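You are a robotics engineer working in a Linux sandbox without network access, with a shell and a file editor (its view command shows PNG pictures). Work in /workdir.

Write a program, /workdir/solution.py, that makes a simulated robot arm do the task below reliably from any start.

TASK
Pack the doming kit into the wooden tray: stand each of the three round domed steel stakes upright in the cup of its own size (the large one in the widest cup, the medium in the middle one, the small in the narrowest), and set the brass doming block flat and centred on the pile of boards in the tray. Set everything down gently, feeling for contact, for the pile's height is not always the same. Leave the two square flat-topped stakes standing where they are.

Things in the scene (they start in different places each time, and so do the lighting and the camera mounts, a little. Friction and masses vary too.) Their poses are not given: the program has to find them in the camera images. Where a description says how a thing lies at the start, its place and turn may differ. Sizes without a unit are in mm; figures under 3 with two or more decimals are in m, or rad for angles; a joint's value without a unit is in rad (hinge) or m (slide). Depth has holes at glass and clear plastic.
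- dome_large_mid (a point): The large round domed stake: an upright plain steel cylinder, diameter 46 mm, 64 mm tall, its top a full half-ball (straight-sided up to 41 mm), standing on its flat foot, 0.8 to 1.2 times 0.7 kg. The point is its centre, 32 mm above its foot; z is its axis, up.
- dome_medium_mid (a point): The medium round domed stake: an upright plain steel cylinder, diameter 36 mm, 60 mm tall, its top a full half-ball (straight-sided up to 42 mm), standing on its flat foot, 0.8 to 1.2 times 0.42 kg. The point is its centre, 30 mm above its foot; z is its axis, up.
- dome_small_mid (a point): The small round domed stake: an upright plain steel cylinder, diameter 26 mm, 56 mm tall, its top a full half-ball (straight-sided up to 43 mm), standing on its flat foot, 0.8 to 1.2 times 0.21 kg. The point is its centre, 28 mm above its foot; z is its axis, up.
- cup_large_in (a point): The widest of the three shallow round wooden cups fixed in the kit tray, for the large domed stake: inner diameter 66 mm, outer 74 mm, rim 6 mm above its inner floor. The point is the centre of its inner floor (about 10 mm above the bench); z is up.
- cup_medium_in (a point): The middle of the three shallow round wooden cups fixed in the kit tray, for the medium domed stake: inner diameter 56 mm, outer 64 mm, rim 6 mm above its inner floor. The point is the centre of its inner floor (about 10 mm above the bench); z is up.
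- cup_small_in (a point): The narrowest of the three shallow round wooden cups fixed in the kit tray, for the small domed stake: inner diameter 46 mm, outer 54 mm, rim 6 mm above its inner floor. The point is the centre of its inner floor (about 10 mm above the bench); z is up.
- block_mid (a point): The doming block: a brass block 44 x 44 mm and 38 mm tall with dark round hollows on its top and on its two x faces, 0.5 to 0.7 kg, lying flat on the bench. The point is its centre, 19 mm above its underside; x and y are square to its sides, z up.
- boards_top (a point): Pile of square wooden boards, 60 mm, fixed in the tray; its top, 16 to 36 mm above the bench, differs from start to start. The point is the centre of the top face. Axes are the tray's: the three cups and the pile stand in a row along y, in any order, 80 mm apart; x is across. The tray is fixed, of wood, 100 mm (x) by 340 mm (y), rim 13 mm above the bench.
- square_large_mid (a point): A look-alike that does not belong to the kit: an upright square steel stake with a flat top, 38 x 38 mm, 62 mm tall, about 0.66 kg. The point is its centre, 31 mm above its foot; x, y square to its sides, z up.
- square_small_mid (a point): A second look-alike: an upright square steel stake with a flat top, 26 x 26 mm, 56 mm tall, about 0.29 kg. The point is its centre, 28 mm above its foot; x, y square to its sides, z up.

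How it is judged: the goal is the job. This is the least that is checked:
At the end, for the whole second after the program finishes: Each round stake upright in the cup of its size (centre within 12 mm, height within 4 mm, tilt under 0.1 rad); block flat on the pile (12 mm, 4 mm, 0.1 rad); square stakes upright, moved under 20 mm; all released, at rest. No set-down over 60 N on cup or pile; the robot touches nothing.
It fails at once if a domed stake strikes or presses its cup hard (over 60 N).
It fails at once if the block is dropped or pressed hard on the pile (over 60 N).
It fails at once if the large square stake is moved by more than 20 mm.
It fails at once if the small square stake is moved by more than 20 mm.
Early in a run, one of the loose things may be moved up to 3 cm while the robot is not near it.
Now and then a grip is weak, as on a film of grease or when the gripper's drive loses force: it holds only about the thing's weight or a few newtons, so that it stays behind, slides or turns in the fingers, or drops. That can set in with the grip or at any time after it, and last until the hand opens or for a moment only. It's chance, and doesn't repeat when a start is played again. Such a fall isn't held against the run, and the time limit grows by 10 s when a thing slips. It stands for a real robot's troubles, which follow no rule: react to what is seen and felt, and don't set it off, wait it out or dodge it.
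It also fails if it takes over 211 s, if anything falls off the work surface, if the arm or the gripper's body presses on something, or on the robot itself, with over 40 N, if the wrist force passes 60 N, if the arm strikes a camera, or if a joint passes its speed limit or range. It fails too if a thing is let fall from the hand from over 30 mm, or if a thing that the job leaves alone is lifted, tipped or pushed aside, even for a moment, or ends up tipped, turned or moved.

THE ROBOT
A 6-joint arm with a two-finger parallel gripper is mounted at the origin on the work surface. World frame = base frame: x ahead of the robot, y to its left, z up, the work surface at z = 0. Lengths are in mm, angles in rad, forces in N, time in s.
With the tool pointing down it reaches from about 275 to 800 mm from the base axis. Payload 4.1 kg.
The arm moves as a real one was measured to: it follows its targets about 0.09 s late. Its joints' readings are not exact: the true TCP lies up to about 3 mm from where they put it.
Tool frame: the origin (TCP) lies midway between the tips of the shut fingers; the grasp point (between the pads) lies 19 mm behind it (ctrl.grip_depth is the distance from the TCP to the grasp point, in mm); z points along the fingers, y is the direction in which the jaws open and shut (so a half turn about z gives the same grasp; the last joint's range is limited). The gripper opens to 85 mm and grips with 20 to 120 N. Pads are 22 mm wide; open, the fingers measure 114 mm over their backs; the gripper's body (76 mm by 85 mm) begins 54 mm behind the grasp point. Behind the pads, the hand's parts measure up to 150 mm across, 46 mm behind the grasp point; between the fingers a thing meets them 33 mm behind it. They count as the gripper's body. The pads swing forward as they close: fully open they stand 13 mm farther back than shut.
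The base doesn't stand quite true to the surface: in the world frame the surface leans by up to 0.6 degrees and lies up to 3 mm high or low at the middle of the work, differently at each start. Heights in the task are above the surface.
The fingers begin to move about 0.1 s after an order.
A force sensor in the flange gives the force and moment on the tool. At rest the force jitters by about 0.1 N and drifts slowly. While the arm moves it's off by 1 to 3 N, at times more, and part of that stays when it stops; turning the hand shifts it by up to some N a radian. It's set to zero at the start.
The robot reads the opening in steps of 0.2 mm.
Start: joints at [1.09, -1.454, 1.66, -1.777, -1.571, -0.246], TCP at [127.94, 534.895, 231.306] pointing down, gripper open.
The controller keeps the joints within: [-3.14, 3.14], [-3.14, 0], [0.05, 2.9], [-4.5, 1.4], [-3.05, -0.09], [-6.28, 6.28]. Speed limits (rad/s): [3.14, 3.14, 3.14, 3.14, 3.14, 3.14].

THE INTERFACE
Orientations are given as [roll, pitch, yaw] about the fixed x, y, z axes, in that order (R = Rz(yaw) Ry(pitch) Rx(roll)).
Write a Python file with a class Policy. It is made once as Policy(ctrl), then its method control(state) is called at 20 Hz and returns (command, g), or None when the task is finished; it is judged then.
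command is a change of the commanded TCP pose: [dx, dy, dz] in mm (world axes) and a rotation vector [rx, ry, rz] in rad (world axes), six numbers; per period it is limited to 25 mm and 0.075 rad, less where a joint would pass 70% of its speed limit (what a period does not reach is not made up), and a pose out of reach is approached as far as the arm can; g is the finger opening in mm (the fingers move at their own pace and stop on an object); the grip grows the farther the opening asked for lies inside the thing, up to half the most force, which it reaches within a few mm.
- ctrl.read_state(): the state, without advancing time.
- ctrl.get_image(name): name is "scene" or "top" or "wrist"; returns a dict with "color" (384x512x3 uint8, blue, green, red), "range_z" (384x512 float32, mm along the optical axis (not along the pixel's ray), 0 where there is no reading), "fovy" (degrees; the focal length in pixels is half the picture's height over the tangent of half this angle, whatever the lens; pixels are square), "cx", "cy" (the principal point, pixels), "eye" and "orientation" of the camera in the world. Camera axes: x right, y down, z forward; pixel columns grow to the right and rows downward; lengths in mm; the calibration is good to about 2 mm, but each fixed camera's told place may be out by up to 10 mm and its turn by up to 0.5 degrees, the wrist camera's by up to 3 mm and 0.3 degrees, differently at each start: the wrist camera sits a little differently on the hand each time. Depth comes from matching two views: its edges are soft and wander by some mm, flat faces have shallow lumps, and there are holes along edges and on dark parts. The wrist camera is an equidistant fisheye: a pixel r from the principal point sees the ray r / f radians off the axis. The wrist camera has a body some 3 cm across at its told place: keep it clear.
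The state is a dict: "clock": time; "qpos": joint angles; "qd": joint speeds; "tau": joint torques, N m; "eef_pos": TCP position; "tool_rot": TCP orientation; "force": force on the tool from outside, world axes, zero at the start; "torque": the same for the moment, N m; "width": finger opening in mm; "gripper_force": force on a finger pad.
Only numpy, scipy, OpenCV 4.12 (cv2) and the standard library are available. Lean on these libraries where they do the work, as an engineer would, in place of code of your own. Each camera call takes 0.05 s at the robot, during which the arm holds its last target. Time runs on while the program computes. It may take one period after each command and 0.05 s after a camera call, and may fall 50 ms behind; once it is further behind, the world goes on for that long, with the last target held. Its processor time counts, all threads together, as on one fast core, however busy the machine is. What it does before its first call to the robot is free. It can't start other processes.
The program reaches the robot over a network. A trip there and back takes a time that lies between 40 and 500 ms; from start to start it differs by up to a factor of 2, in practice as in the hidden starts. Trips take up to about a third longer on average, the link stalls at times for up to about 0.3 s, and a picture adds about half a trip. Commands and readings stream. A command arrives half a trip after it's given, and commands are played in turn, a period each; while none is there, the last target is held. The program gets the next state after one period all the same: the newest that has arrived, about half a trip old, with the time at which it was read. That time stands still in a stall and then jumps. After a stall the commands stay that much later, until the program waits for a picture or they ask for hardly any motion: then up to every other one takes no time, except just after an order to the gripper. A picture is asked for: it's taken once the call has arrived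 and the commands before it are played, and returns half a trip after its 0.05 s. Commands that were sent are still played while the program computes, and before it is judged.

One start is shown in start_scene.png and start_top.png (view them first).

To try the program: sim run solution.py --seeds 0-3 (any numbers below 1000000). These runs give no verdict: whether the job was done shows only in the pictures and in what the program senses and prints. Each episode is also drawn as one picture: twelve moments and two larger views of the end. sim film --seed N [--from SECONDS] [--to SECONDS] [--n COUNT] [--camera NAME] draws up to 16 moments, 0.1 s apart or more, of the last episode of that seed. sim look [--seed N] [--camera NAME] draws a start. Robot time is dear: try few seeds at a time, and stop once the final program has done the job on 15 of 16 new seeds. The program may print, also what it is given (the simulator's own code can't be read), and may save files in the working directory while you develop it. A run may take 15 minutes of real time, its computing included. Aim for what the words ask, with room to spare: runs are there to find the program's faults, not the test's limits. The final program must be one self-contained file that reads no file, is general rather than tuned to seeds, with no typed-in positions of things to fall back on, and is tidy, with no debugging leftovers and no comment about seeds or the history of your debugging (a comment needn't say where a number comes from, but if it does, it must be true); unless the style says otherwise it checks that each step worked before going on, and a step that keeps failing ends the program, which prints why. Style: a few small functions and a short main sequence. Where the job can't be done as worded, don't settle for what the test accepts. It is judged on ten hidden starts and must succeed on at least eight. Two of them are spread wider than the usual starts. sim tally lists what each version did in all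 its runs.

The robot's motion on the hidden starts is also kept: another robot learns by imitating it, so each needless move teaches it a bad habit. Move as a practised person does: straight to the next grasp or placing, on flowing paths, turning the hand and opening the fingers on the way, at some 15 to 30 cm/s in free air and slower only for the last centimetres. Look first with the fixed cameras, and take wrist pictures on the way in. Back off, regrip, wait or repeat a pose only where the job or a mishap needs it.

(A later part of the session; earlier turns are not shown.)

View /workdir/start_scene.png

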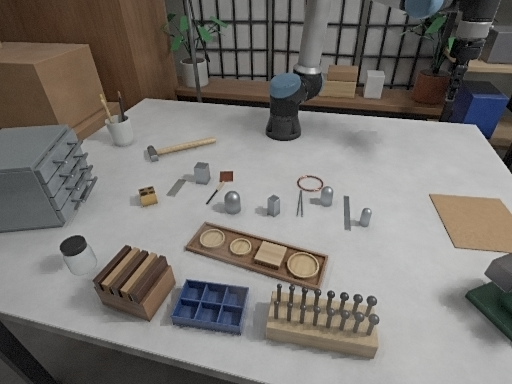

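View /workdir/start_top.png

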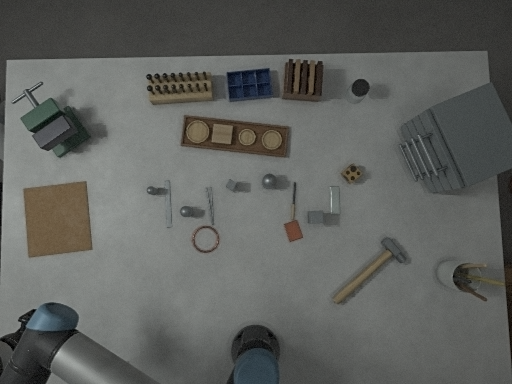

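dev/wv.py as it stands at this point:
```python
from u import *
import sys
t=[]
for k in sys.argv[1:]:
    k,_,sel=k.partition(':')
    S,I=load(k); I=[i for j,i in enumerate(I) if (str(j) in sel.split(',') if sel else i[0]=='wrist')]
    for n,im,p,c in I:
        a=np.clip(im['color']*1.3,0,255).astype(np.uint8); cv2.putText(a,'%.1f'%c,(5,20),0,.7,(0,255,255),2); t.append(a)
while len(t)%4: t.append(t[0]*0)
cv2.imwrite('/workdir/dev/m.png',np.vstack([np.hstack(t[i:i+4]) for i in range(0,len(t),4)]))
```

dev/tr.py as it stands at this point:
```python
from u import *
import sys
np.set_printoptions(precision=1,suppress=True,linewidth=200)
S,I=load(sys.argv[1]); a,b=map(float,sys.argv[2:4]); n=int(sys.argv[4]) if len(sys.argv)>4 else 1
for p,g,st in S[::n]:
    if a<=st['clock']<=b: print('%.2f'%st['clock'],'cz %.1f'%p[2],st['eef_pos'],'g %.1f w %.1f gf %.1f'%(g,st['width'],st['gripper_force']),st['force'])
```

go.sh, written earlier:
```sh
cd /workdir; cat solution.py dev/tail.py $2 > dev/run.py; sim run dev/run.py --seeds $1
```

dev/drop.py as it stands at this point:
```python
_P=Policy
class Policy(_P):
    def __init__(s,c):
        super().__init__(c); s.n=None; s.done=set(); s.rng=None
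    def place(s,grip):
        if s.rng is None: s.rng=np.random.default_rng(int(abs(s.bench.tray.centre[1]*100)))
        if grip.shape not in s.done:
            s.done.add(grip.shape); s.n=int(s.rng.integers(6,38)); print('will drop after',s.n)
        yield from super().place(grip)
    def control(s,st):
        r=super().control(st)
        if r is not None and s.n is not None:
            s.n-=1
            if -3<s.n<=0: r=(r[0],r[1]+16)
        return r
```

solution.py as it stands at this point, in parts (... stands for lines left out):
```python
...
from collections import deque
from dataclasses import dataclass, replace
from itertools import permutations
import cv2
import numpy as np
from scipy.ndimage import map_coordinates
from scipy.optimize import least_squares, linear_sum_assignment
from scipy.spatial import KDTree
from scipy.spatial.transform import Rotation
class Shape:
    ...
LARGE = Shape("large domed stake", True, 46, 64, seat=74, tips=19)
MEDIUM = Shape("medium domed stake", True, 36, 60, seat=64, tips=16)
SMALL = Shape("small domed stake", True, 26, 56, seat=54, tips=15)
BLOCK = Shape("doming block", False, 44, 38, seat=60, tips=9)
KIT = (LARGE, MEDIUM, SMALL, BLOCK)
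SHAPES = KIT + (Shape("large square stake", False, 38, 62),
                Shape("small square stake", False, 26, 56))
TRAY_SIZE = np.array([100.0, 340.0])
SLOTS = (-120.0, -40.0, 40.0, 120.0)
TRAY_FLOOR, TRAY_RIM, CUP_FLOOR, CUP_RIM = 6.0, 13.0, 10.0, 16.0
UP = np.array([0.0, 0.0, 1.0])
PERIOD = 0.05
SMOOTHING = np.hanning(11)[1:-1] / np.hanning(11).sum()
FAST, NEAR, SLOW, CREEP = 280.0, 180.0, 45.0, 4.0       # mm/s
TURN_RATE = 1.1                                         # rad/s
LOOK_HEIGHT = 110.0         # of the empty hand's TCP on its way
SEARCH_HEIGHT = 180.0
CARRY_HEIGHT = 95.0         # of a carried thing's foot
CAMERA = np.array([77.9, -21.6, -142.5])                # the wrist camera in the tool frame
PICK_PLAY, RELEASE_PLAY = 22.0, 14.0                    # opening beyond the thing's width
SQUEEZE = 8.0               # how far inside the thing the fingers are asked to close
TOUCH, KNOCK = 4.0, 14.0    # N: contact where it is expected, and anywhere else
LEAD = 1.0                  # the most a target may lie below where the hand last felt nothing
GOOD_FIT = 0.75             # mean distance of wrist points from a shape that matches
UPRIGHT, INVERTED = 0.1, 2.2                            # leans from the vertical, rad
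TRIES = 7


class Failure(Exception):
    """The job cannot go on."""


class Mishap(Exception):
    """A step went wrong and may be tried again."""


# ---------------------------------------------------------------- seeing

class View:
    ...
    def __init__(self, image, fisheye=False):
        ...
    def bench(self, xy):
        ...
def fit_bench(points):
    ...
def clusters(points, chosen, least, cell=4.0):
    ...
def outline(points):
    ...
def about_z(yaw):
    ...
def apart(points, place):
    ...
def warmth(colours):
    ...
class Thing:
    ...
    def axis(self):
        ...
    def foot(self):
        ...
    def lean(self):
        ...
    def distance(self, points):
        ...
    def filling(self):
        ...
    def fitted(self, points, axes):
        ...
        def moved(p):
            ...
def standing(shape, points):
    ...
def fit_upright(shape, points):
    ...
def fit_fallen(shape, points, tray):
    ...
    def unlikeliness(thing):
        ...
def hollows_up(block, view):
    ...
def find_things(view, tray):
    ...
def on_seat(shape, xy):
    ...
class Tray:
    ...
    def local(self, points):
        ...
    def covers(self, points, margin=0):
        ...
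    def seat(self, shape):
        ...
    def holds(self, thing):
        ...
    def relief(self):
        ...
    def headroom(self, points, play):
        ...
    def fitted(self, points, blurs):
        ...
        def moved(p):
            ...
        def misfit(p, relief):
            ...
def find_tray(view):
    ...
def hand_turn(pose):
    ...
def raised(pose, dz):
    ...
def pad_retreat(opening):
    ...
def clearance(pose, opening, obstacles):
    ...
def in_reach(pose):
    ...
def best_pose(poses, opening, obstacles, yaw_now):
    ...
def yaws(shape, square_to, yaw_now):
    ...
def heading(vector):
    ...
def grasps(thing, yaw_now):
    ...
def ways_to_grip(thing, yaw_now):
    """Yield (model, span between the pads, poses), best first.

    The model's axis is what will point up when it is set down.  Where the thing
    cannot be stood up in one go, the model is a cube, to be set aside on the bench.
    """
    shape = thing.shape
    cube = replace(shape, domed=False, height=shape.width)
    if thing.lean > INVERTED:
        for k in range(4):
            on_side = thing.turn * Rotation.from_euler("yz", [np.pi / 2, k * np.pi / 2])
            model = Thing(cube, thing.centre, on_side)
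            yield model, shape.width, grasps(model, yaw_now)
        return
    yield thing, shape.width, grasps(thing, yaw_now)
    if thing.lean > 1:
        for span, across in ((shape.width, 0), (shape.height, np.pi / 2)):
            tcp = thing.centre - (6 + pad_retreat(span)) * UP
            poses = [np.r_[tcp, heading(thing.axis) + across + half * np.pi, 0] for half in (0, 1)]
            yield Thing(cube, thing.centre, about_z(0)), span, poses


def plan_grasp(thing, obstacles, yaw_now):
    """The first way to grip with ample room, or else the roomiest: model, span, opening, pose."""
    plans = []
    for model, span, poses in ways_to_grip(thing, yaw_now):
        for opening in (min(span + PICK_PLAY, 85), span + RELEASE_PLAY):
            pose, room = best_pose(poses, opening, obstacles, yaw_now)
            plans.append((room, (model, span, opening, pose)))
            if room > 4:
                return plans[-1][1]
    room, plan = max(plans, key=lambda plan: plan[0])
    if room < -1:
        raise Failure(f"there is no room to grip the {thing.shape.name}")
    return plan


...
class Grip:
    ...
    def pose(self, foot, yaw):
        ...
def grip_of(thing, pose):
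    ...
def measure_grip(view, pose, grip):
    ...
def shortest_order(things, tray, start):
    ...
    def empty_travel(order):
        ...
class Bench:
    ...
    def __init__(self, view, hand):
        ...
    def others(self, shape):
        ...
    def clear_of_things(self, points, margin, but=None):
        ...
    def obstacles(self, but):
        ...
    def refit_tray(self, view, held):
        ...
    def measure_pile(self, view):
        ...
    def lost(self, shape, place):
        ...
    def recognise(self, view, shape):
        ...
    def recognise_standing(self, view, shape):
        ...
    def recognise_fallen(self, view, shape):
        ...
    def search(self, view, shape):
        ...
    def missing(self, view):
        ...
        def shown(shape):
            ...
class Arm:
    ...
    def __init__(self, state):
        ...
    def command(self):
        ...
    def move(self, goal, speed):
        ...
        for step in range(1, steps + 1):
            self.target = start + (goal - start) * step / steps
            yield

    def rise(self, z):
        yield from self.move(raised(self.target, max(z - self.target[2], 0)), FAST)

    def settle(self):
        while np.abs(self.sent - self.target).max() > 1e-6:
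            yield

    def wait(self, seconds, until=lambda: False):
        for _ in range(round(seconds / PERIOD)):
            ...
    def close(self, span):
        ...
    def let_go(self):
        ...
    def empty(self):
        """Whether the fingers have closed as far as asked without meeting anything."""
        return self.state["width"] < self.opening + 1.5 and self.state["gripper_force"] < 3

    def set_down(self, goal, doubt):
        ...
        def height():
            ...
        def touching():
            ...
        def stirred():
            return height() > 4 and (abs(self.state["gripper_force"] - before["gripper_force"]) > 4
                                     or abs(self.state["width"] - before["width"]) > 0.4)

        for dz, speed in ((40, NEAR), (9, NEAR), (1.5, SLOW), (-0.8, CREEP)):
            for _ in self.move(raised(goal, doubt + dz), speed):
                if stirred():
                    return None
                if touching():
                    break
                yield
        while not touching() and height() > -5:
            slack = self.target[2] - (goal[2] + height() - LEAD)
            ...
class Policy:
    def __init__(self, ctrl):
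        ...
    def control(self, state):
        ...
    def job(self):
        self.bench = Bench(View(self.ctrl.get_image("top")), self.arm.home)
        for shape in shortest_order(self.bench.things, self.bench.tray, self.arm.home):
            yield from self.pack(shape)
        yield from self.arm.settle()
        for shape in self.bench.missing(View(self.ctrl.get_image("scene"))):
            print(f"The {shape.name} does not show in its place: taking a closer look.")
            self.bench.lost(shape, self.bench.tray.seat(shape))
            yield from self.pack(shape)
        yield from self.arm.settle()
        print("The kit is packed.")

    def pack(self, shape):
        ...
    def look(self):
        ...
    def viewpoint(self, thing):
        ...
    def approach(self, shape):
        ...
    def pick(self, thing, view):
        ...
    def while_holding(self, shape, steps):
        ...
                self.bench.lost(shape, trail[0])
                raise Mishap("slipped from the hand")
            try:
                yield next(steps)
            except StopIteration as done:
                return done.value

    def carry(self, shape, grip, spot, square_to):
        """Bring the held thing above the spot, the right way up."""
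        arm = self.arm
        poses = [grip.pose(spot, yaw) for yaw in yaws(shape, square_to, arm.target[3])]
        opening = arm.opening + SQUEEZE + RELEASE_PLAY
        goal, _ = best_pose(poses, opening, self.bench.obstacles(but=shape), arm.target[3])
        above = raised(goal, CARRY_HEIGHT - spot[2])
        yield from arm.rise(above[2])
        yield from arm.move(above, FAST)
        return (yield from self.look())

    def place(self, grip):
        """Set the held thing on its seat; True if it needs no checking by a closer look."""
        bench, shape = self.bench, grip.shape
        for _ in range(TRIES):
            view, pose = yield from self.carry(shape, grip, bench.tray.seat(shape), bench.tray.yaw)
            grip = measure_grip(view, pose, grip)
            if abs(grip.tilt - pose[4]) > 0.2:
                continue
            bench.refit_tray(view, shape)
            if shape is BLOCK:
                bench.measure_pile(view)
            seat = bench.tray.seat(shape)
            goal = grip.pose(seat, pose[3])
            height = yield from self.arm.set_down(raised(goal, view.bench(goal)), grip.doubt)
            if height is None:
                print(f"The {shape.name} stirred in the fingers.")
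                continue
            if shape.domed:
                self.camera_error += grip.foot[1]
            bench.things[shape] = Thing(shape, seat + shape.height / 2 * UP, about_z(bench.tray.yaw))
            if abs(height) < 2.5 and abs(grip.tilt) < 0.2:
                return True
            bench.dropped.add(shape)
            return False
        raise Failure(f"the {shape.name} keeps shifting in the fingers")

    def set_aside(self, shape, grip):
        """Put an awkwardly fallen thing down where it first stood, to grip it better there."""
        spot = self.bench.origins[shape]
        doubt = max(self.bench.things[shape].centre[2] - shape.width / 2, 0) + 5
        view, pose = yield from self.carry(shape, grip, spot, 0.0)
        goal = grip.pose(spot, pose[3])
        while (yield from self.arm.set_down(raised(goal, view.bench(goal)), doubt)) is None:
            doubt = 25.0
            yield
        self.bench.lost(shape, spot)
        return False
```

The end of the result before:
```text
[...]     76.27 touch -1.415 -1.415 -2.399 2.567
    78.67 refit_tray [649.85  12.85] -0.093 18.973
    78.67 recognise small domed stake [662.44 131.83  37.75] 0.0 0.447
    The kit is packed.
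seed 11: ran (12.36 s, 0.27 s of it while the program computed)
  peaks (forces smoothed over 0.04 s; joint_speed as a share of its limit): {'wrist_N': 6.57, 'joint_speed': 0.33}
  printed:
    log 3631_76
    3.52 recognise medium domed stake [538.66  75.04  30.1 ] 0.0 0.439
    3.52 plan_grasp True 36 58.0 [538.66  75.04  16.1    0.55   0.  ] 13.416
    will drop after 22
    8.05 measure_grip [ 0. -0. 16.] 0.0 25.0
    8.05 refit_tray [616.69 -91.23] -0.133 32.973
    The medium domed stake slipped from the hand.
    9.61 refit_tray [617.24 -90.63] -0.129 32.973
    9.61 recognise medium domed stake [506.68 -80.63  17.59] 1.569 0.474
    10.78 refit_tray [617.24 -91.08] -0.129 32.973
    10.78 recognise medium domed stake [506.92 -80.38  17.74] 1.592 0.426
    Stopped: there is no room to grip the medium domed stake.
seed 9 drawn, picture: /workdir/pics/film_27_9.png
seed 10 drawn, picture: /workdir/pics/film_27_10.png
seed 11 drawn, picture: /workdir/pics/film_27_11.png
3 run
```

```bash
cd /workdir/dev; sed -i 's/        yield from super().place(grip)/        return (yield from super().place(grip))/' drop.py; python3 wv.py 3631_76
```

View /workdir/dev/m.png

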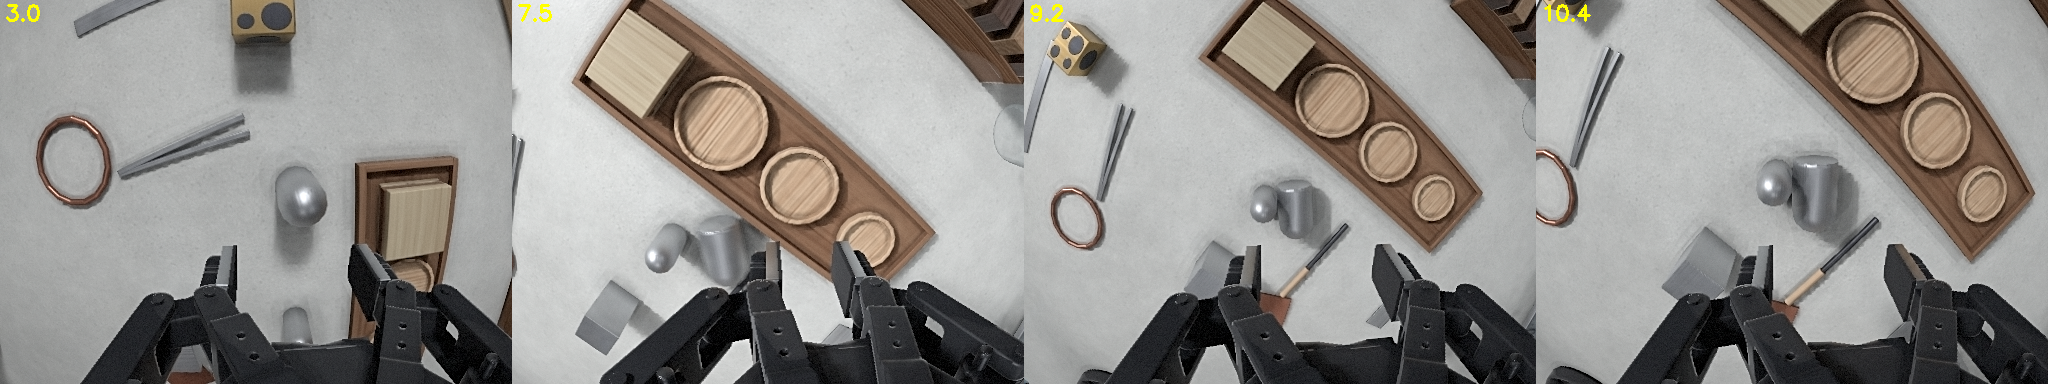

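```bash
cd /workdir; python3 - <<'E'
s=open('solution.py').read()
def rep(a,b):
    global s
    assert s.count(a)==1,(s.count(a),a); s=s.replace(a,b)
rep('''class Mishap(''','''class NoRoom(Failure):
    """The hand cannot get at a thing, unless its neighbours are packed first."""


class Mishap(''')
rep('raise Failure(f"there is no room','raise NoRoom(f"there is no room')
rep('''            poses = [np.r_[tcp, heading(thing.axis) + across + half * np.pi, 0] for half in (0, 1)]
''','''            yaw = heading(thing.axis) + across
            poses = [np.r_[tcp + about_z(yaw).apply([aside, 0, 0]), yaw + half * np.pi, 0]
                     for aside in (0, 6, -6) for half in (0, 1)]
''')
rep('''        for shape in shortest_order(self.bench.things, self.bench.tray, self.arm.home):
            yield from self.pack(shape)
''','''        hemmed_in = []
        for shape in shortest_order(self.bench.things, self.bench.tray, self.arm.home):
            try:
                yield from self.pack(shape)
            except NoRoom:
                hemmed_in.append(shape)
        for shape in hemmed_in:
            yield from self.pack(shape)
''')
open('solution.py','w').write(s)
E
cat > dev/odd.py <<'E'
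_P=Policy
_ways=ways_to_grip
_skip={}
def ways_to_grip(thing,yaw):
    w=list(_ways(thing,yaw))
    if thing.shape.domed and thing.lean>1 and _skip.get(thing.shape,0): w=w[_skip[thing.shape]:]
    return w
class Policy(_P):
    def __init__(s,c):
        super().__init__(c); s.k={}; s.n=None
    def pick(s,thing,view):
        k=s.k[thing.shape]=s.k.get(thing.shape,0)+1
        if thing.shape is BLOCK and k<=2: thing=replace(thing,turn=thing.turn*Rotation.from_euler('x',np.pi))
        g=yield from super().pick(thing,view)
        if thing.shape.domed and k==1:
            arm=s.arm; yield from arm.wait(.2)
            p=raised(arm.target,24); yield from arm.move(p,100); p=p.copy(); p[4]=-.75; yield from arm.move(p,100); yield from arm.settle()
            s.bench.lost(thing.shape,p); _skip[thing.shape]=2 if thing.shape is not MEDIUM else 1; raise Mishap('toppled by harness')
        _skip[thing.shape]=0
        return g
E
cat > dev/late.py <<'E'
_P=Policy
_sd=Arm.set_down
def _late(a,goal,doubt):
    s=_ME[0]
    if s.cur not in s.done:
        s.done.add(s.cur); s.n=int(s.rng.integers(1,10)); print('blip after',s.n)
        s.len=int(s.rng.choice([1,3]))
    return (yield from _sd(a,goal,doubt))
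Arm.set_down=_late
class Policy(_P):
    def __init__(s,c):
        super().__init__(c); s.n=None; s.done=set(); s.rng=None
    def place(s,grip):
        if s.rng is None: s.rng=np.random.default_rng(int(abs(s.bench.tray.centre[1]*100)))
        s.cur=grip.shape
        return (yield from super().place(grip))
    def control(s,st):
        r=super().control(st)
        if r is not None and s.n is not None:
            s.n-=1
            if -s.len<s.n<=0: r=(r[0],r[1]+(16 if s.len==3 else 8.3))
        return r
E
bash dev/go.sh 12 dev/odd.py | grep -v refit_tray;  bash dev/go.sh 13-14 dev/late.py | grep -v refit_tray
```

```text
seed 12: ran (107.35 s, 1.76 s of it while the program computed)
  peaks (forces smoothed over 0.04 s; joint_speed as a share of its limit): {'wrist_N': 15.22, 'joint_speed': 0.45}
  printed:
    log 3726_94
    3.08 recognise large domed stake [534.02 348.69  31.9 ] 0.0 0.43
    3.08 plan_grasp True 46 68.0 [534.02 348.69  18.9    1.34   0.  ] 89.723
    The large domed stake toppled by harness.
    8.34 recognise large domed stake [523.69 300.65  22.38] 1.595 0.509
    10.91 recognise large domed stake [523.8  298.77  22.48] 1.581 0.444
    10.91 plan_grasp False 64 85 [523.8  298.77   9.11   2.91   0.  ] 8.763
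    17.62 touch 0.305 0.305 -0.66 -1.972
    19.51 recognise large domed stake [533.6  347.73  22.83] 1.566 0.506
    20.79 recognise large domed stake [533.65 348.13  22.53] 1.57 0.468
    20.79 plan_grasp True 46 68.0 [536.88 361.75  15.52   1.34  -0.79] 16.276
    26.88 measure_grip [19.02 -1.14  8.43] 0.792 3.0
    29.96 touch -1.115 -1.115 -2.095 -2.139
    32.16 recognise large domed stake [708.42 117.2   41.88] 0.0 0.38
    34.19 recognise medium domed stake [503.54  40.14  29.82] 0.0 0.478
    34.19 plan_grasp True 36 58.0 [503.54  40.14  15.82   1.6    0.  ] 25.82
    The medium domed stake toppled by harness.
    39.77 recognise medium domed stake [498.86   6.3   17.53] 1.576 0.469
    42.25 recognise medium domed stake [497.66   5.43  17.25] 1.569 0.579
    42.25 plan_grasp False 60 82.0 [491.67   5.69   4.77   3.1    0.  ] 8.124
    49.86 touch -0.013 -0.013 -0.869 -0.053
    51.80 recognise medium domed stake [503.39  40.27  17.45] 1.564 0.479
    53.09 recognise medium domed stake [503.35  40.61  17.2 ] 1.569 0.483
    53.09 plan_grasp False 36 58.0 [505.17  46.32   8.87   4.4    0.  ] 16.589
    61.96 touch -0.385 -0.385 -1.385 0.388
    63.76 recognise medium domed stake [503.6   38.82  17.28] 1.581 0.49
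    65.17 recognise medium domed stake [503.13  39.17  17.38] 1.569 0.458
    65.17 plan_grasp False 36 58.0 [504.95  44.89   9.05   4.41   0.  ] 18.045
    72.76 touch -0.176 -0.176 -1.161 1.171
    74.62 recognise medium domed stake [503.49  40.22  17.34] 1.577 0.553
    75.97 recognise medium domed stake [503.5   40.19  17.39] 1.569 0.438
    75.97 plan_grasp False 36 58.0 [503.5   40.19   9.06   4.41   0.  ] 16.472
    83.57 touch -0.192 -0.192 -1.183 -0.684
    85.39 recognise medium domed stake [503.81  40.05  17.24] 1.582 0.486
    86.71 recognise medium domed stake [503.34  40.2   17.37] 1.567 0.458
    86.71 plan_grasp False 36 58.0 [503.34  40.2    9.04   4.41   0.  ] 16.048
    94.22 touch -0.272 -0.272 -1.245 -0.587
    96.07 recognise medium domed stake [503.7   40.1   17.29] 1.58 0.511
    97.46 recognise medium domed stake [503.27  40.17  17.35] 1.573 0.455
    97.46 plan_grasp False 36 58.0 [503.27  40.17   9.02   4.41   0.  ] 16.018
    105.17 touch -0.264 -0.264 -1.246 0.564
    Stopped: the medium domed stake could not be packed in 7 tries.
seed 12 drawn, picture: /workdir/pics/film_28_12.png
1 run
seed 13: stopped at 26.58 s: the force at the wrist passed 60 N (26.58 s, 0.12 s of it while the program computed)
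  peaks (forces smoothed over 0.04 s; joint_speed as a share of its limit): {'wrist_N': 61.62, 'joint_speed': 0.24}
  printed:
    log 4044_82
    2.30 recognise large domed stake [329.3  322.01  32.05] 0.0 0.456
    2.30 plan_grasp True 46 68.0 [329.3  322.01  19.05   1.34   0.  ] 75.224
    7.03 measure_grip [ 0.3   0.57 19.75] 0.0 0.0
    blip after 2
    7.43 touch None 80.044 9.0 0.971
    The large domed stake stirred in the fingers.
    The large domed stake slipped from the hand.
    9.00 recognise large domed stake [678.89 -80.27  42.03] 0.0 0.418
    10.64 recognise doming block [ 523.49 -214.69   19.26] 0.0 0.477
    10.64 plan_grasp True 44 66.0 [ 523.49 -214.69    9.26    1.49    0.  ] 26.759
    14.23 measure_grip [-0.48  0.    9.42] 0.0 0.0
    blip after 6
    14.82 touch None 43.574 1.117 1.369
    The doming block stirred in the fingers.
    15.91 measure_grip [-0.32  0.   14.76] 0.0 3.0
    18.22 touch 0.075 0.075 -0.757 -1.177
    20.73 recognise medium domed stake [ 400.46 -377.45   29.82] 0.0 0.434
    20.73 plan_grasp True 36 58.0 [ 400.46 -377.45   15.82    1.51    0.  ] 34.975
    25.70 measure_grip [ 0.2   0.67 16.45] 0.0 0.0
    blip after 2
    26.09 touch None 81.377 9.0 0.297
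    The medium domed stake stirred in the fingers.
    The medium domed stake slipped from the hand.
seed 14: ran (47.09 s, 0.07 s of it while the program computed)
  peaks (forces smoothed over 0.04 s; joint_speed as a share of its limit): {'wrist_N': 20.17, 'joint_speed': 0.33}
  printed:
    log 3881_42
    4.07 recognise large domed stake [ 396.34 -194.7    31.88] 0.0 0.455
    4.07 plan_grasp True 46 68.0 [ 396.34 -194.7    18.88    1.34    0.  ] 75.161
    8.03 measure_grip [-0.16 -0.16 19.76] 0.0 0.0
    blip after 3
    8.54 touch None 77.745 5.25 -1.96
    The large domed stake stirred in the fingers.
    9.73 measure_grip [ 0.16 -0.22 29.76] 0.0 3.0
    12.12 touch -0.029 -0.029 -0.98 -3.1
    13.97 recognise medium domed stake [ 572.11 -127.18   29.68] 0.0 0.48
    13.97 plan_grasp True 36 58.0 [ 572.11 -127.18   15.68    0.55    0.  ] 17.162
    18.36 measure_grip [-0.79  0.09 16.45] 0.0 0.0
    blip after 3
    18.82 touch None 79.562 7.125 -3.367
    The medium domed stake stirred in the fingers.
    19.95 measure_grip [-0.61  0.38 19.02] 0.0 3.0
    22.95 touch -0.3 -0.3 -1.254 -1.298
    25.07 recognise doming block [566.5  212.61  19.21] 0.0 0.515
    25.07 plan_grasp True 44 66.0 [566.5  212.61   9.21   1.64   0.  ] 65.657
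    29.18 measure_grip [0.75 0.   9.74] 0.0 0.0
    blip after 9
    29.96 touch None 18.834 0.158 -4.475
    The doming block stirred in the fingers.
    31.10 measure_grip [ 0.96  0.   12.49] 0.0 3.0
    33.81 touch -0.068 -0.068 -1.034 0.097
    35.81 recognise small domed stake [ 578.66 -243.99   27.62] 0.0 0.431
    35.81 plan_grasp True 26 48.0 [ 578.66 -243.99   14.62    1.68    0.  ] 15.262
    39.12 measure_grip [-0.78 -0.18 15.43] 0.0 0.0
    blip after 6
    39.76 touch None 63.923 1.308 -0.283
    The small domed stake stirred in the fingers.
    40.90 measure_grip [-0.63 -0.08 25.97] 0.0 3.0
    44.25 touch -0.626 -0.626 -1.507 1.803
    The kit is packed.
seed 13 drawn, picture: /workdir/pics/film_30_13.png
seed 14 drawn, picture: /workdir/pics/film_30_14.png
2 run
```

```bash
cd /workdir; python3 - <<'E'
s=open('solution.py').read()
def rep(a,b):
    global s
    assert s.count(a)==1,(s.count(a),a); s=s.replace(a,b)
rep("SQUEEZE = 8.0 ","SQUEEZE = 4.5 ")
rep('self.state["width"] < self.opening + 1.5 and','self.state["width"] < self.opening + 1 and')
rep('''    def settle(self):''','''    def halt(self):
        """Stop at once instead of smoothly."""
        self.target = self.sent
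        self.recent.extend([self.sent] * len(SMOOTHING))

    def settle(self):''')
rep('''                if stirred():
                    return None
                if touching():
                    break
''','''                if stirred():
                    self.halt()
                    return None
                if touching():
                    self.halt()
                    break
''')
rep('''    def carry(self, shape, grip, spot, square_to):''','''    def carry(self, shape, grip, spot, choices):''')
rep("for yaw in yaws(shape, square_to, arm.target[3])]\n        opening","for yaw in choices]\n        opening")
rep('''        """Bring the held thing above the spot, the right way up."""''','''        """Bring the held thing above the spot, the right way up, at the best of the yaws; look."""''')
rep('''            view, pose = yield from self.carry(shape, grip, bench.tray.seat(shape), bench.tray.yaw)
''','''            choices = yaws(shape, bench.tray.yaw, self.arm.target[3])
            view, pose = yield from self.carry(shape, grip, bench.tray.seat(shape), choices)
''')
rep('''        spot = self.bench.origins[shape]
        doubt = max(self.bench.things[shape].centre[2] - shape.width / 2, 0) + 5
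        view, pose = yield from self.carry(shape, grip, spot, 0.0)
''','''        thing, spot, picked = self.bench.things[shape], self.bench.origins[shape], self.arm.target
        obstacles = self.bench.obstacles(but=shape)

        def room_to_regrip(yaw):
            turn = hand_turn(grip.pose(spot, yaw)) * hand_turn(picked).inv() * thing.turn
            poses = grasps(Thing(shape, spot + shape.width / 2 * UP, turn), yaw)
            return best_pose(poses, shape.width + PICK_PLAY, obstacles, yaw)[1]

        choices = sorted(picked[3] + np.arange(-6, 6) * np.pi / 6, key=room_to_regrip)[-4:]
        view, pose = yield from self.carry(shape, grip, spot, choices)
        doubt = max(thing.centre[2] - shape.width / 2, 0) + 5
''')
open('solution.py','w').write(s)
E
cd dev; python3 wv.py 3726_94:3,4,5,12,13,14,15,16; python3 tr.py 4085_201 44.5 47 2; cd ..; bash dev/go.sh 12 dev/odd.py | grep -v refit_tray;  bash dev/go.sh 13 dev/late.py | grep -v refit_tray
```

View /workdir/dev/m.png

```text
44.52 cz 29.1 [ 398.7 -212.5  113.1] g 66.0 w 66.0 gf 0.0 [-0.6 -0.5 -0.6]
44.63 cz 18.2 [ 398.3 -210.7   94.5] g 66.0 w 66.0 gf 0.0 [-0.1 -0.2  1.1]
44.69 cz 12.9 [ 398.1 -209.9   84.6] g 66.0 w 66.0 gf 0.0 [-0.1 -0.2  0.6]
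44.79 cz 11.6 [ 398.  -209.    67.8] g 66.0 w 66.0 gf 0.0 [ 0.7 -0.5  0.9]
44.94 cz 11.5 [ 397.9 -208.7   43.4] g 36.0 w 66.0 gf 0.0 [-0.5 -0.6 -0.7]
45.02 cz 11.5 [ 397.8 -208.7   31.1] g 36.0 w 66.0 gf 0.0 [-0.5 -0.6 -0.1]
45.13 cz 11.5 [ 397.7 -208.6   19. ] g 36.0 w 66.0 gf 0.0 [ 0.6 -0.2 -0.6]
45.23 cz 11.5 [ 397.7 -208.6   13.7] g 36.0 w 66.0 gf 0.0 [-0.7 -0.9 -0.9]
45.33 cz 11.5 [ 397.7 -208.6   11.8] g 36.0 w 66.0 gf 0.0 [-0.1 -1.1  0.3]
45.41 cz 11.5 [ 397.8 -208.6   11.5] g 36.0 w 66.0 gf 0.0 [-0.4 -0.7  0.2]
45.51 cz 11.5 [ 397.8 -208.7   11.6] g 36.0 w 54.1 gf 0.0 [ 0.  -1.   0.8]
45.62 cz 11.8 [ 398.  -208.9   11.8] g 36.0 w 43.0 gf 62.8 [-0.  -1.3  5. ]
45.73 cz 15.9 [ 398.  -208.8   11.8] g 36.0 w 43.0 gf 62.8 [-0.4 -0.9  4.8]
45.77 cz 29.1 [ 398.  -208.9   11.8] g 36.0 w 43.0 gf 62.9 [ 0.  -1.2  4.2]
45.91 cz 51.4 [ 398.  -208.9   11.8] g 36.0 w 43.0 gf 62.9 [-0.5 -1.1  4.4]
46.03 cz 76.2 [ 398.  -208.9   11.8] g 36.0 w 43.0 gf 62.6 [ 0.7 -2.2  0.9]
46.12 cz 94.4 [ 397.6 -208.5   12.6] g 36.0 w 43.2 gf 51.4 [ 0.2 -1.2 -5.3]
46.21 cz 102.6 [ 397.5 -208.3   17.6] g 36.0 w 43.2 gf 43.6 [ 0.1 -1.4 -5.5]
46.30 cz 104.0 [ 397.6 -208.5   28. ] g 36.0 w 43.2 gf 30.3 [ 1.1 -0.9 -4.1]
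46.39 cz 104.0 [ 397.8 -208.6   44. ] g 58.0 w 37.2 gf 0.0 [ 0.3 -0.7  3.3]
46.43 cz 104.0 [ 398.2 -209.    49.1] g 58.0 w 36.0 gf 0.0 [ 0.5 -0.7  1.7]
46.62 cz 104.1 [ 401.1 -206.5   81.7] g 58.0 w 36.0 gf 0.0 [-0.6 -1.3  0.7]
46.73 cz 105.9 [ 412.  -198.8   97.9] g 66.0 w 36.0 gf 0.0 [-1.  -2.8  1.2]
46.83 cz 111.8 [ 431.4 -184.6  103.5] g 66.0 w 36.0 gf 0.0 [-0.4 -1.3  1. ]
46.92 cz 121.8 [ 451.1 -170.   104.2] g 66.0 w 36.0 gf 0.0 [ 0.6 -1.5  0.7]
seed 12: ran (144.05 s, 1.98 s of it while the program computed)
  peaks (forces smoothed over 0.04 s; joint_speed as a share of its limit): {'wrist_N': 14.59, 'joint_speed': 0.68}
  printed:
    log 3726_94
    3.08 recognise large domed stake [534.02 348.69  31.9 ] 0.0 0.43
    3.08 plan_grasp True 46 68.0 [534.02 348.69  18.9    1.34   0.  ] 89.723
    The large domed stake toppled by harness.
    8.34 recognise large domed stake [523.69 300.65  22.38] 1.595 0.509
    10.92 recognise large domed stake [523.79 298.77  22.55] 1.582 0.464
    10.92 plan_grasp False 64 85 [523.79 298.77   9.18   2.9    0.  ] 40.002
    18.36 touch 0.47 0.47 -0.468 -0.813
    20.22 recognise large domed stake [534.64 348.08  22.7 ] 1.568 0.516
    21.43 recognise large domed stake [534.17 348.4   22.47] 1.575 0.525
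    21.43 plan_grasp True 46 68.0 [524.09 358.12  20.53   2.37  -0.79] 75.14
    27.53 measure_grip [16.04 -0.97 12.08] 0.792 3.0
    30.70 touch -1.74 -1.74 -2.707 -2.277
    32.92 recognise large domed stake [707.66 115.95  42.05] 0.0 0.464
    34.84 recognise medium domed stake [502.36  40.26  29.83] 0.0 0.441
    34.84 plan_grasp True 36 58.0 [502.36  40.26  15.83   2.37   0.  ] 25.828
    The medium domed stake toppled by harness.
    40.23 recognise medium domed stake [532.28  15.69  17.46] 1.584 0.525
    41.54 recognise medium domed stake [533.12  16.53  17.37] 1.588 0.463
    43.86 recognise small domed stake [ 388.06 -302.95   27.61] 0.0 0.416
    43.86 plan_grasp True 26 48.0 [ 388.06 -302.95   14.61    2.45    0.  ] 23.678
    The small domed stake toppled by harness.
    49.27 recognise small domed stake [ 406.13 -319.51   12.35] 1.576 0.508
    51.88 recognise small domed stake [ 406.13 -321.18   11.97] 1.578 0.501
    51.88 plan_grasp False 56 78.0 [ 402.18 -325.69    0.33    3.99    0.  ] 5.801
    63.26 touch -0.164 -0.164 -1.149 3.544
    65.15 recognise small domed stake [ 387.6  -302.     12.22] 1.584 0.471
    66.56 recognise small domed stake [ 388.03 -302.41   11.82] 1.58 0.493
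    66.56 plan_grasp True 26 48.0 [ 391.39 -311.89   11.     -1.23   -0.79] 17.794
    72.93 measure_grip [10.42  0.22 17.72] 0.795 3.0
    77.12 touch -1.28 -1.28 -2.248 2.904
    79.35 recognise small domed stake [694.49 -45.03  37.95] 0.0 0.453
    81.02 recognise doming block [540.28 -34.67  19.2 ] 0.0 0.48
    81.02 plan_grasp False 44 66.0 [539.45 -30.75  21.2   -1.36   0.79] 13.921
    92.33 touch -1.036 -1.036 -2.027 -1.143
    94.59 recognise doming block [540.84 -32.21  22.11] 1.562 0.514
    95.94 recognise doming block [541.63 -31.88  22.02] 1.571 0.444
    95.94 plan_grasp False 44 66.0 [539.97 -37.64  12.54   1.29   0.  ] 15.774
    102.85 touch 0.358 0.358 -0.607 -1.437
    104.66 recognise doming block [540.5  -34.57  22.06] 1.572 0.526
    105.95 recognise doming block [540.78 -34.68  22.04] 1.57 0.471
    105.95 plan_grasp True 44 66.0 [541.05 -33.71  24.04   1.3   -0.79] 18.63
    112.01 measure_grip [ 8.21  0.01 15.63] 0.766 3.0
    115.08 touch -1.171 -1.171 -2.122 -0.573
    117.13 recognise doming block [700.32  35.41  40.44] 0.0 0.458
    118.79 recognise medium domed stake [532.5   16.22  17.37] 1.583 0.431
    118.79 plan_grasp False 36 58.0 [532.5   16.22   9.03   2.47   0.  ] 39.656
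    127.27 touch -0.311 -0.311 -1.205 1.643
    129.18 recognise medium domed stake [501.4   39.74  17.3 ] 1.578 0.471
    130.53 recognise medium domed stake [502.37  40.32  17.47] 1.587 0.46
    130.53 plan_grasp True 36 58.0 [504.31  52.28  11.     1.41  -0.79] 31.61
    136.37 measure_grip [17.05 -0.98  7.65] 0.781 3.0
    139.62 touch -1.399 -1.399 -2.297 0.303
    141.80 recognise medium domed stake [ 684.9  -122.83   39.86] 0.0 0.461
    The kit is packed.
seed 12 drawn, picture: /workdir/pics/film_31_12.png
1 run
seed 13: stopped at 14.79 s: the force at the wrist passed 60 N (14.79 s, 0.11 s of it while the program computed)
  peaks (forces smoothed over 0.04 s; joint_speed as a share of its limit): {'wrist_N': 69.45, 'joint_speed': 0.25}
  printed:
    log 4044_82
    2.26 recognise large domed stake [329.34 321.9   32.03] 0.0 0.37
    2.26 plan_grasp True 46 68.0 [329.34 321.9   19.03   1.34   0.  ] 74.55
    6.78 measure_grip [ 0.49  0.58 19.77] 0.0 0.0
    blip after 2
    7.28 touch None 80.037 48.797 1.265
    The large domed stake stirred in the fingers.
    The large domed stake slipped from the hand.
    8.81 recognise large domed stake [676.51 -79.26  42.06] 0.0 0.432
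    10.38 recognise doming block [ 523.71 -214.67   19.29] 0.0 0.476
    10.38 plan_grasp True 44 66.0 [ 523.71 -214.67    9.29    1.51    0.  ] 42.611
    13.97 measure_grip [-0.1  0.   9.5] 0.0 0.0
    blip after 6
    14.57 touch None 47.437 9.075 -4.846
    The doming block stirred in the fingers.
seed 13 drawn, picture: /workdir/pics/film_32_13.png
1 run
```

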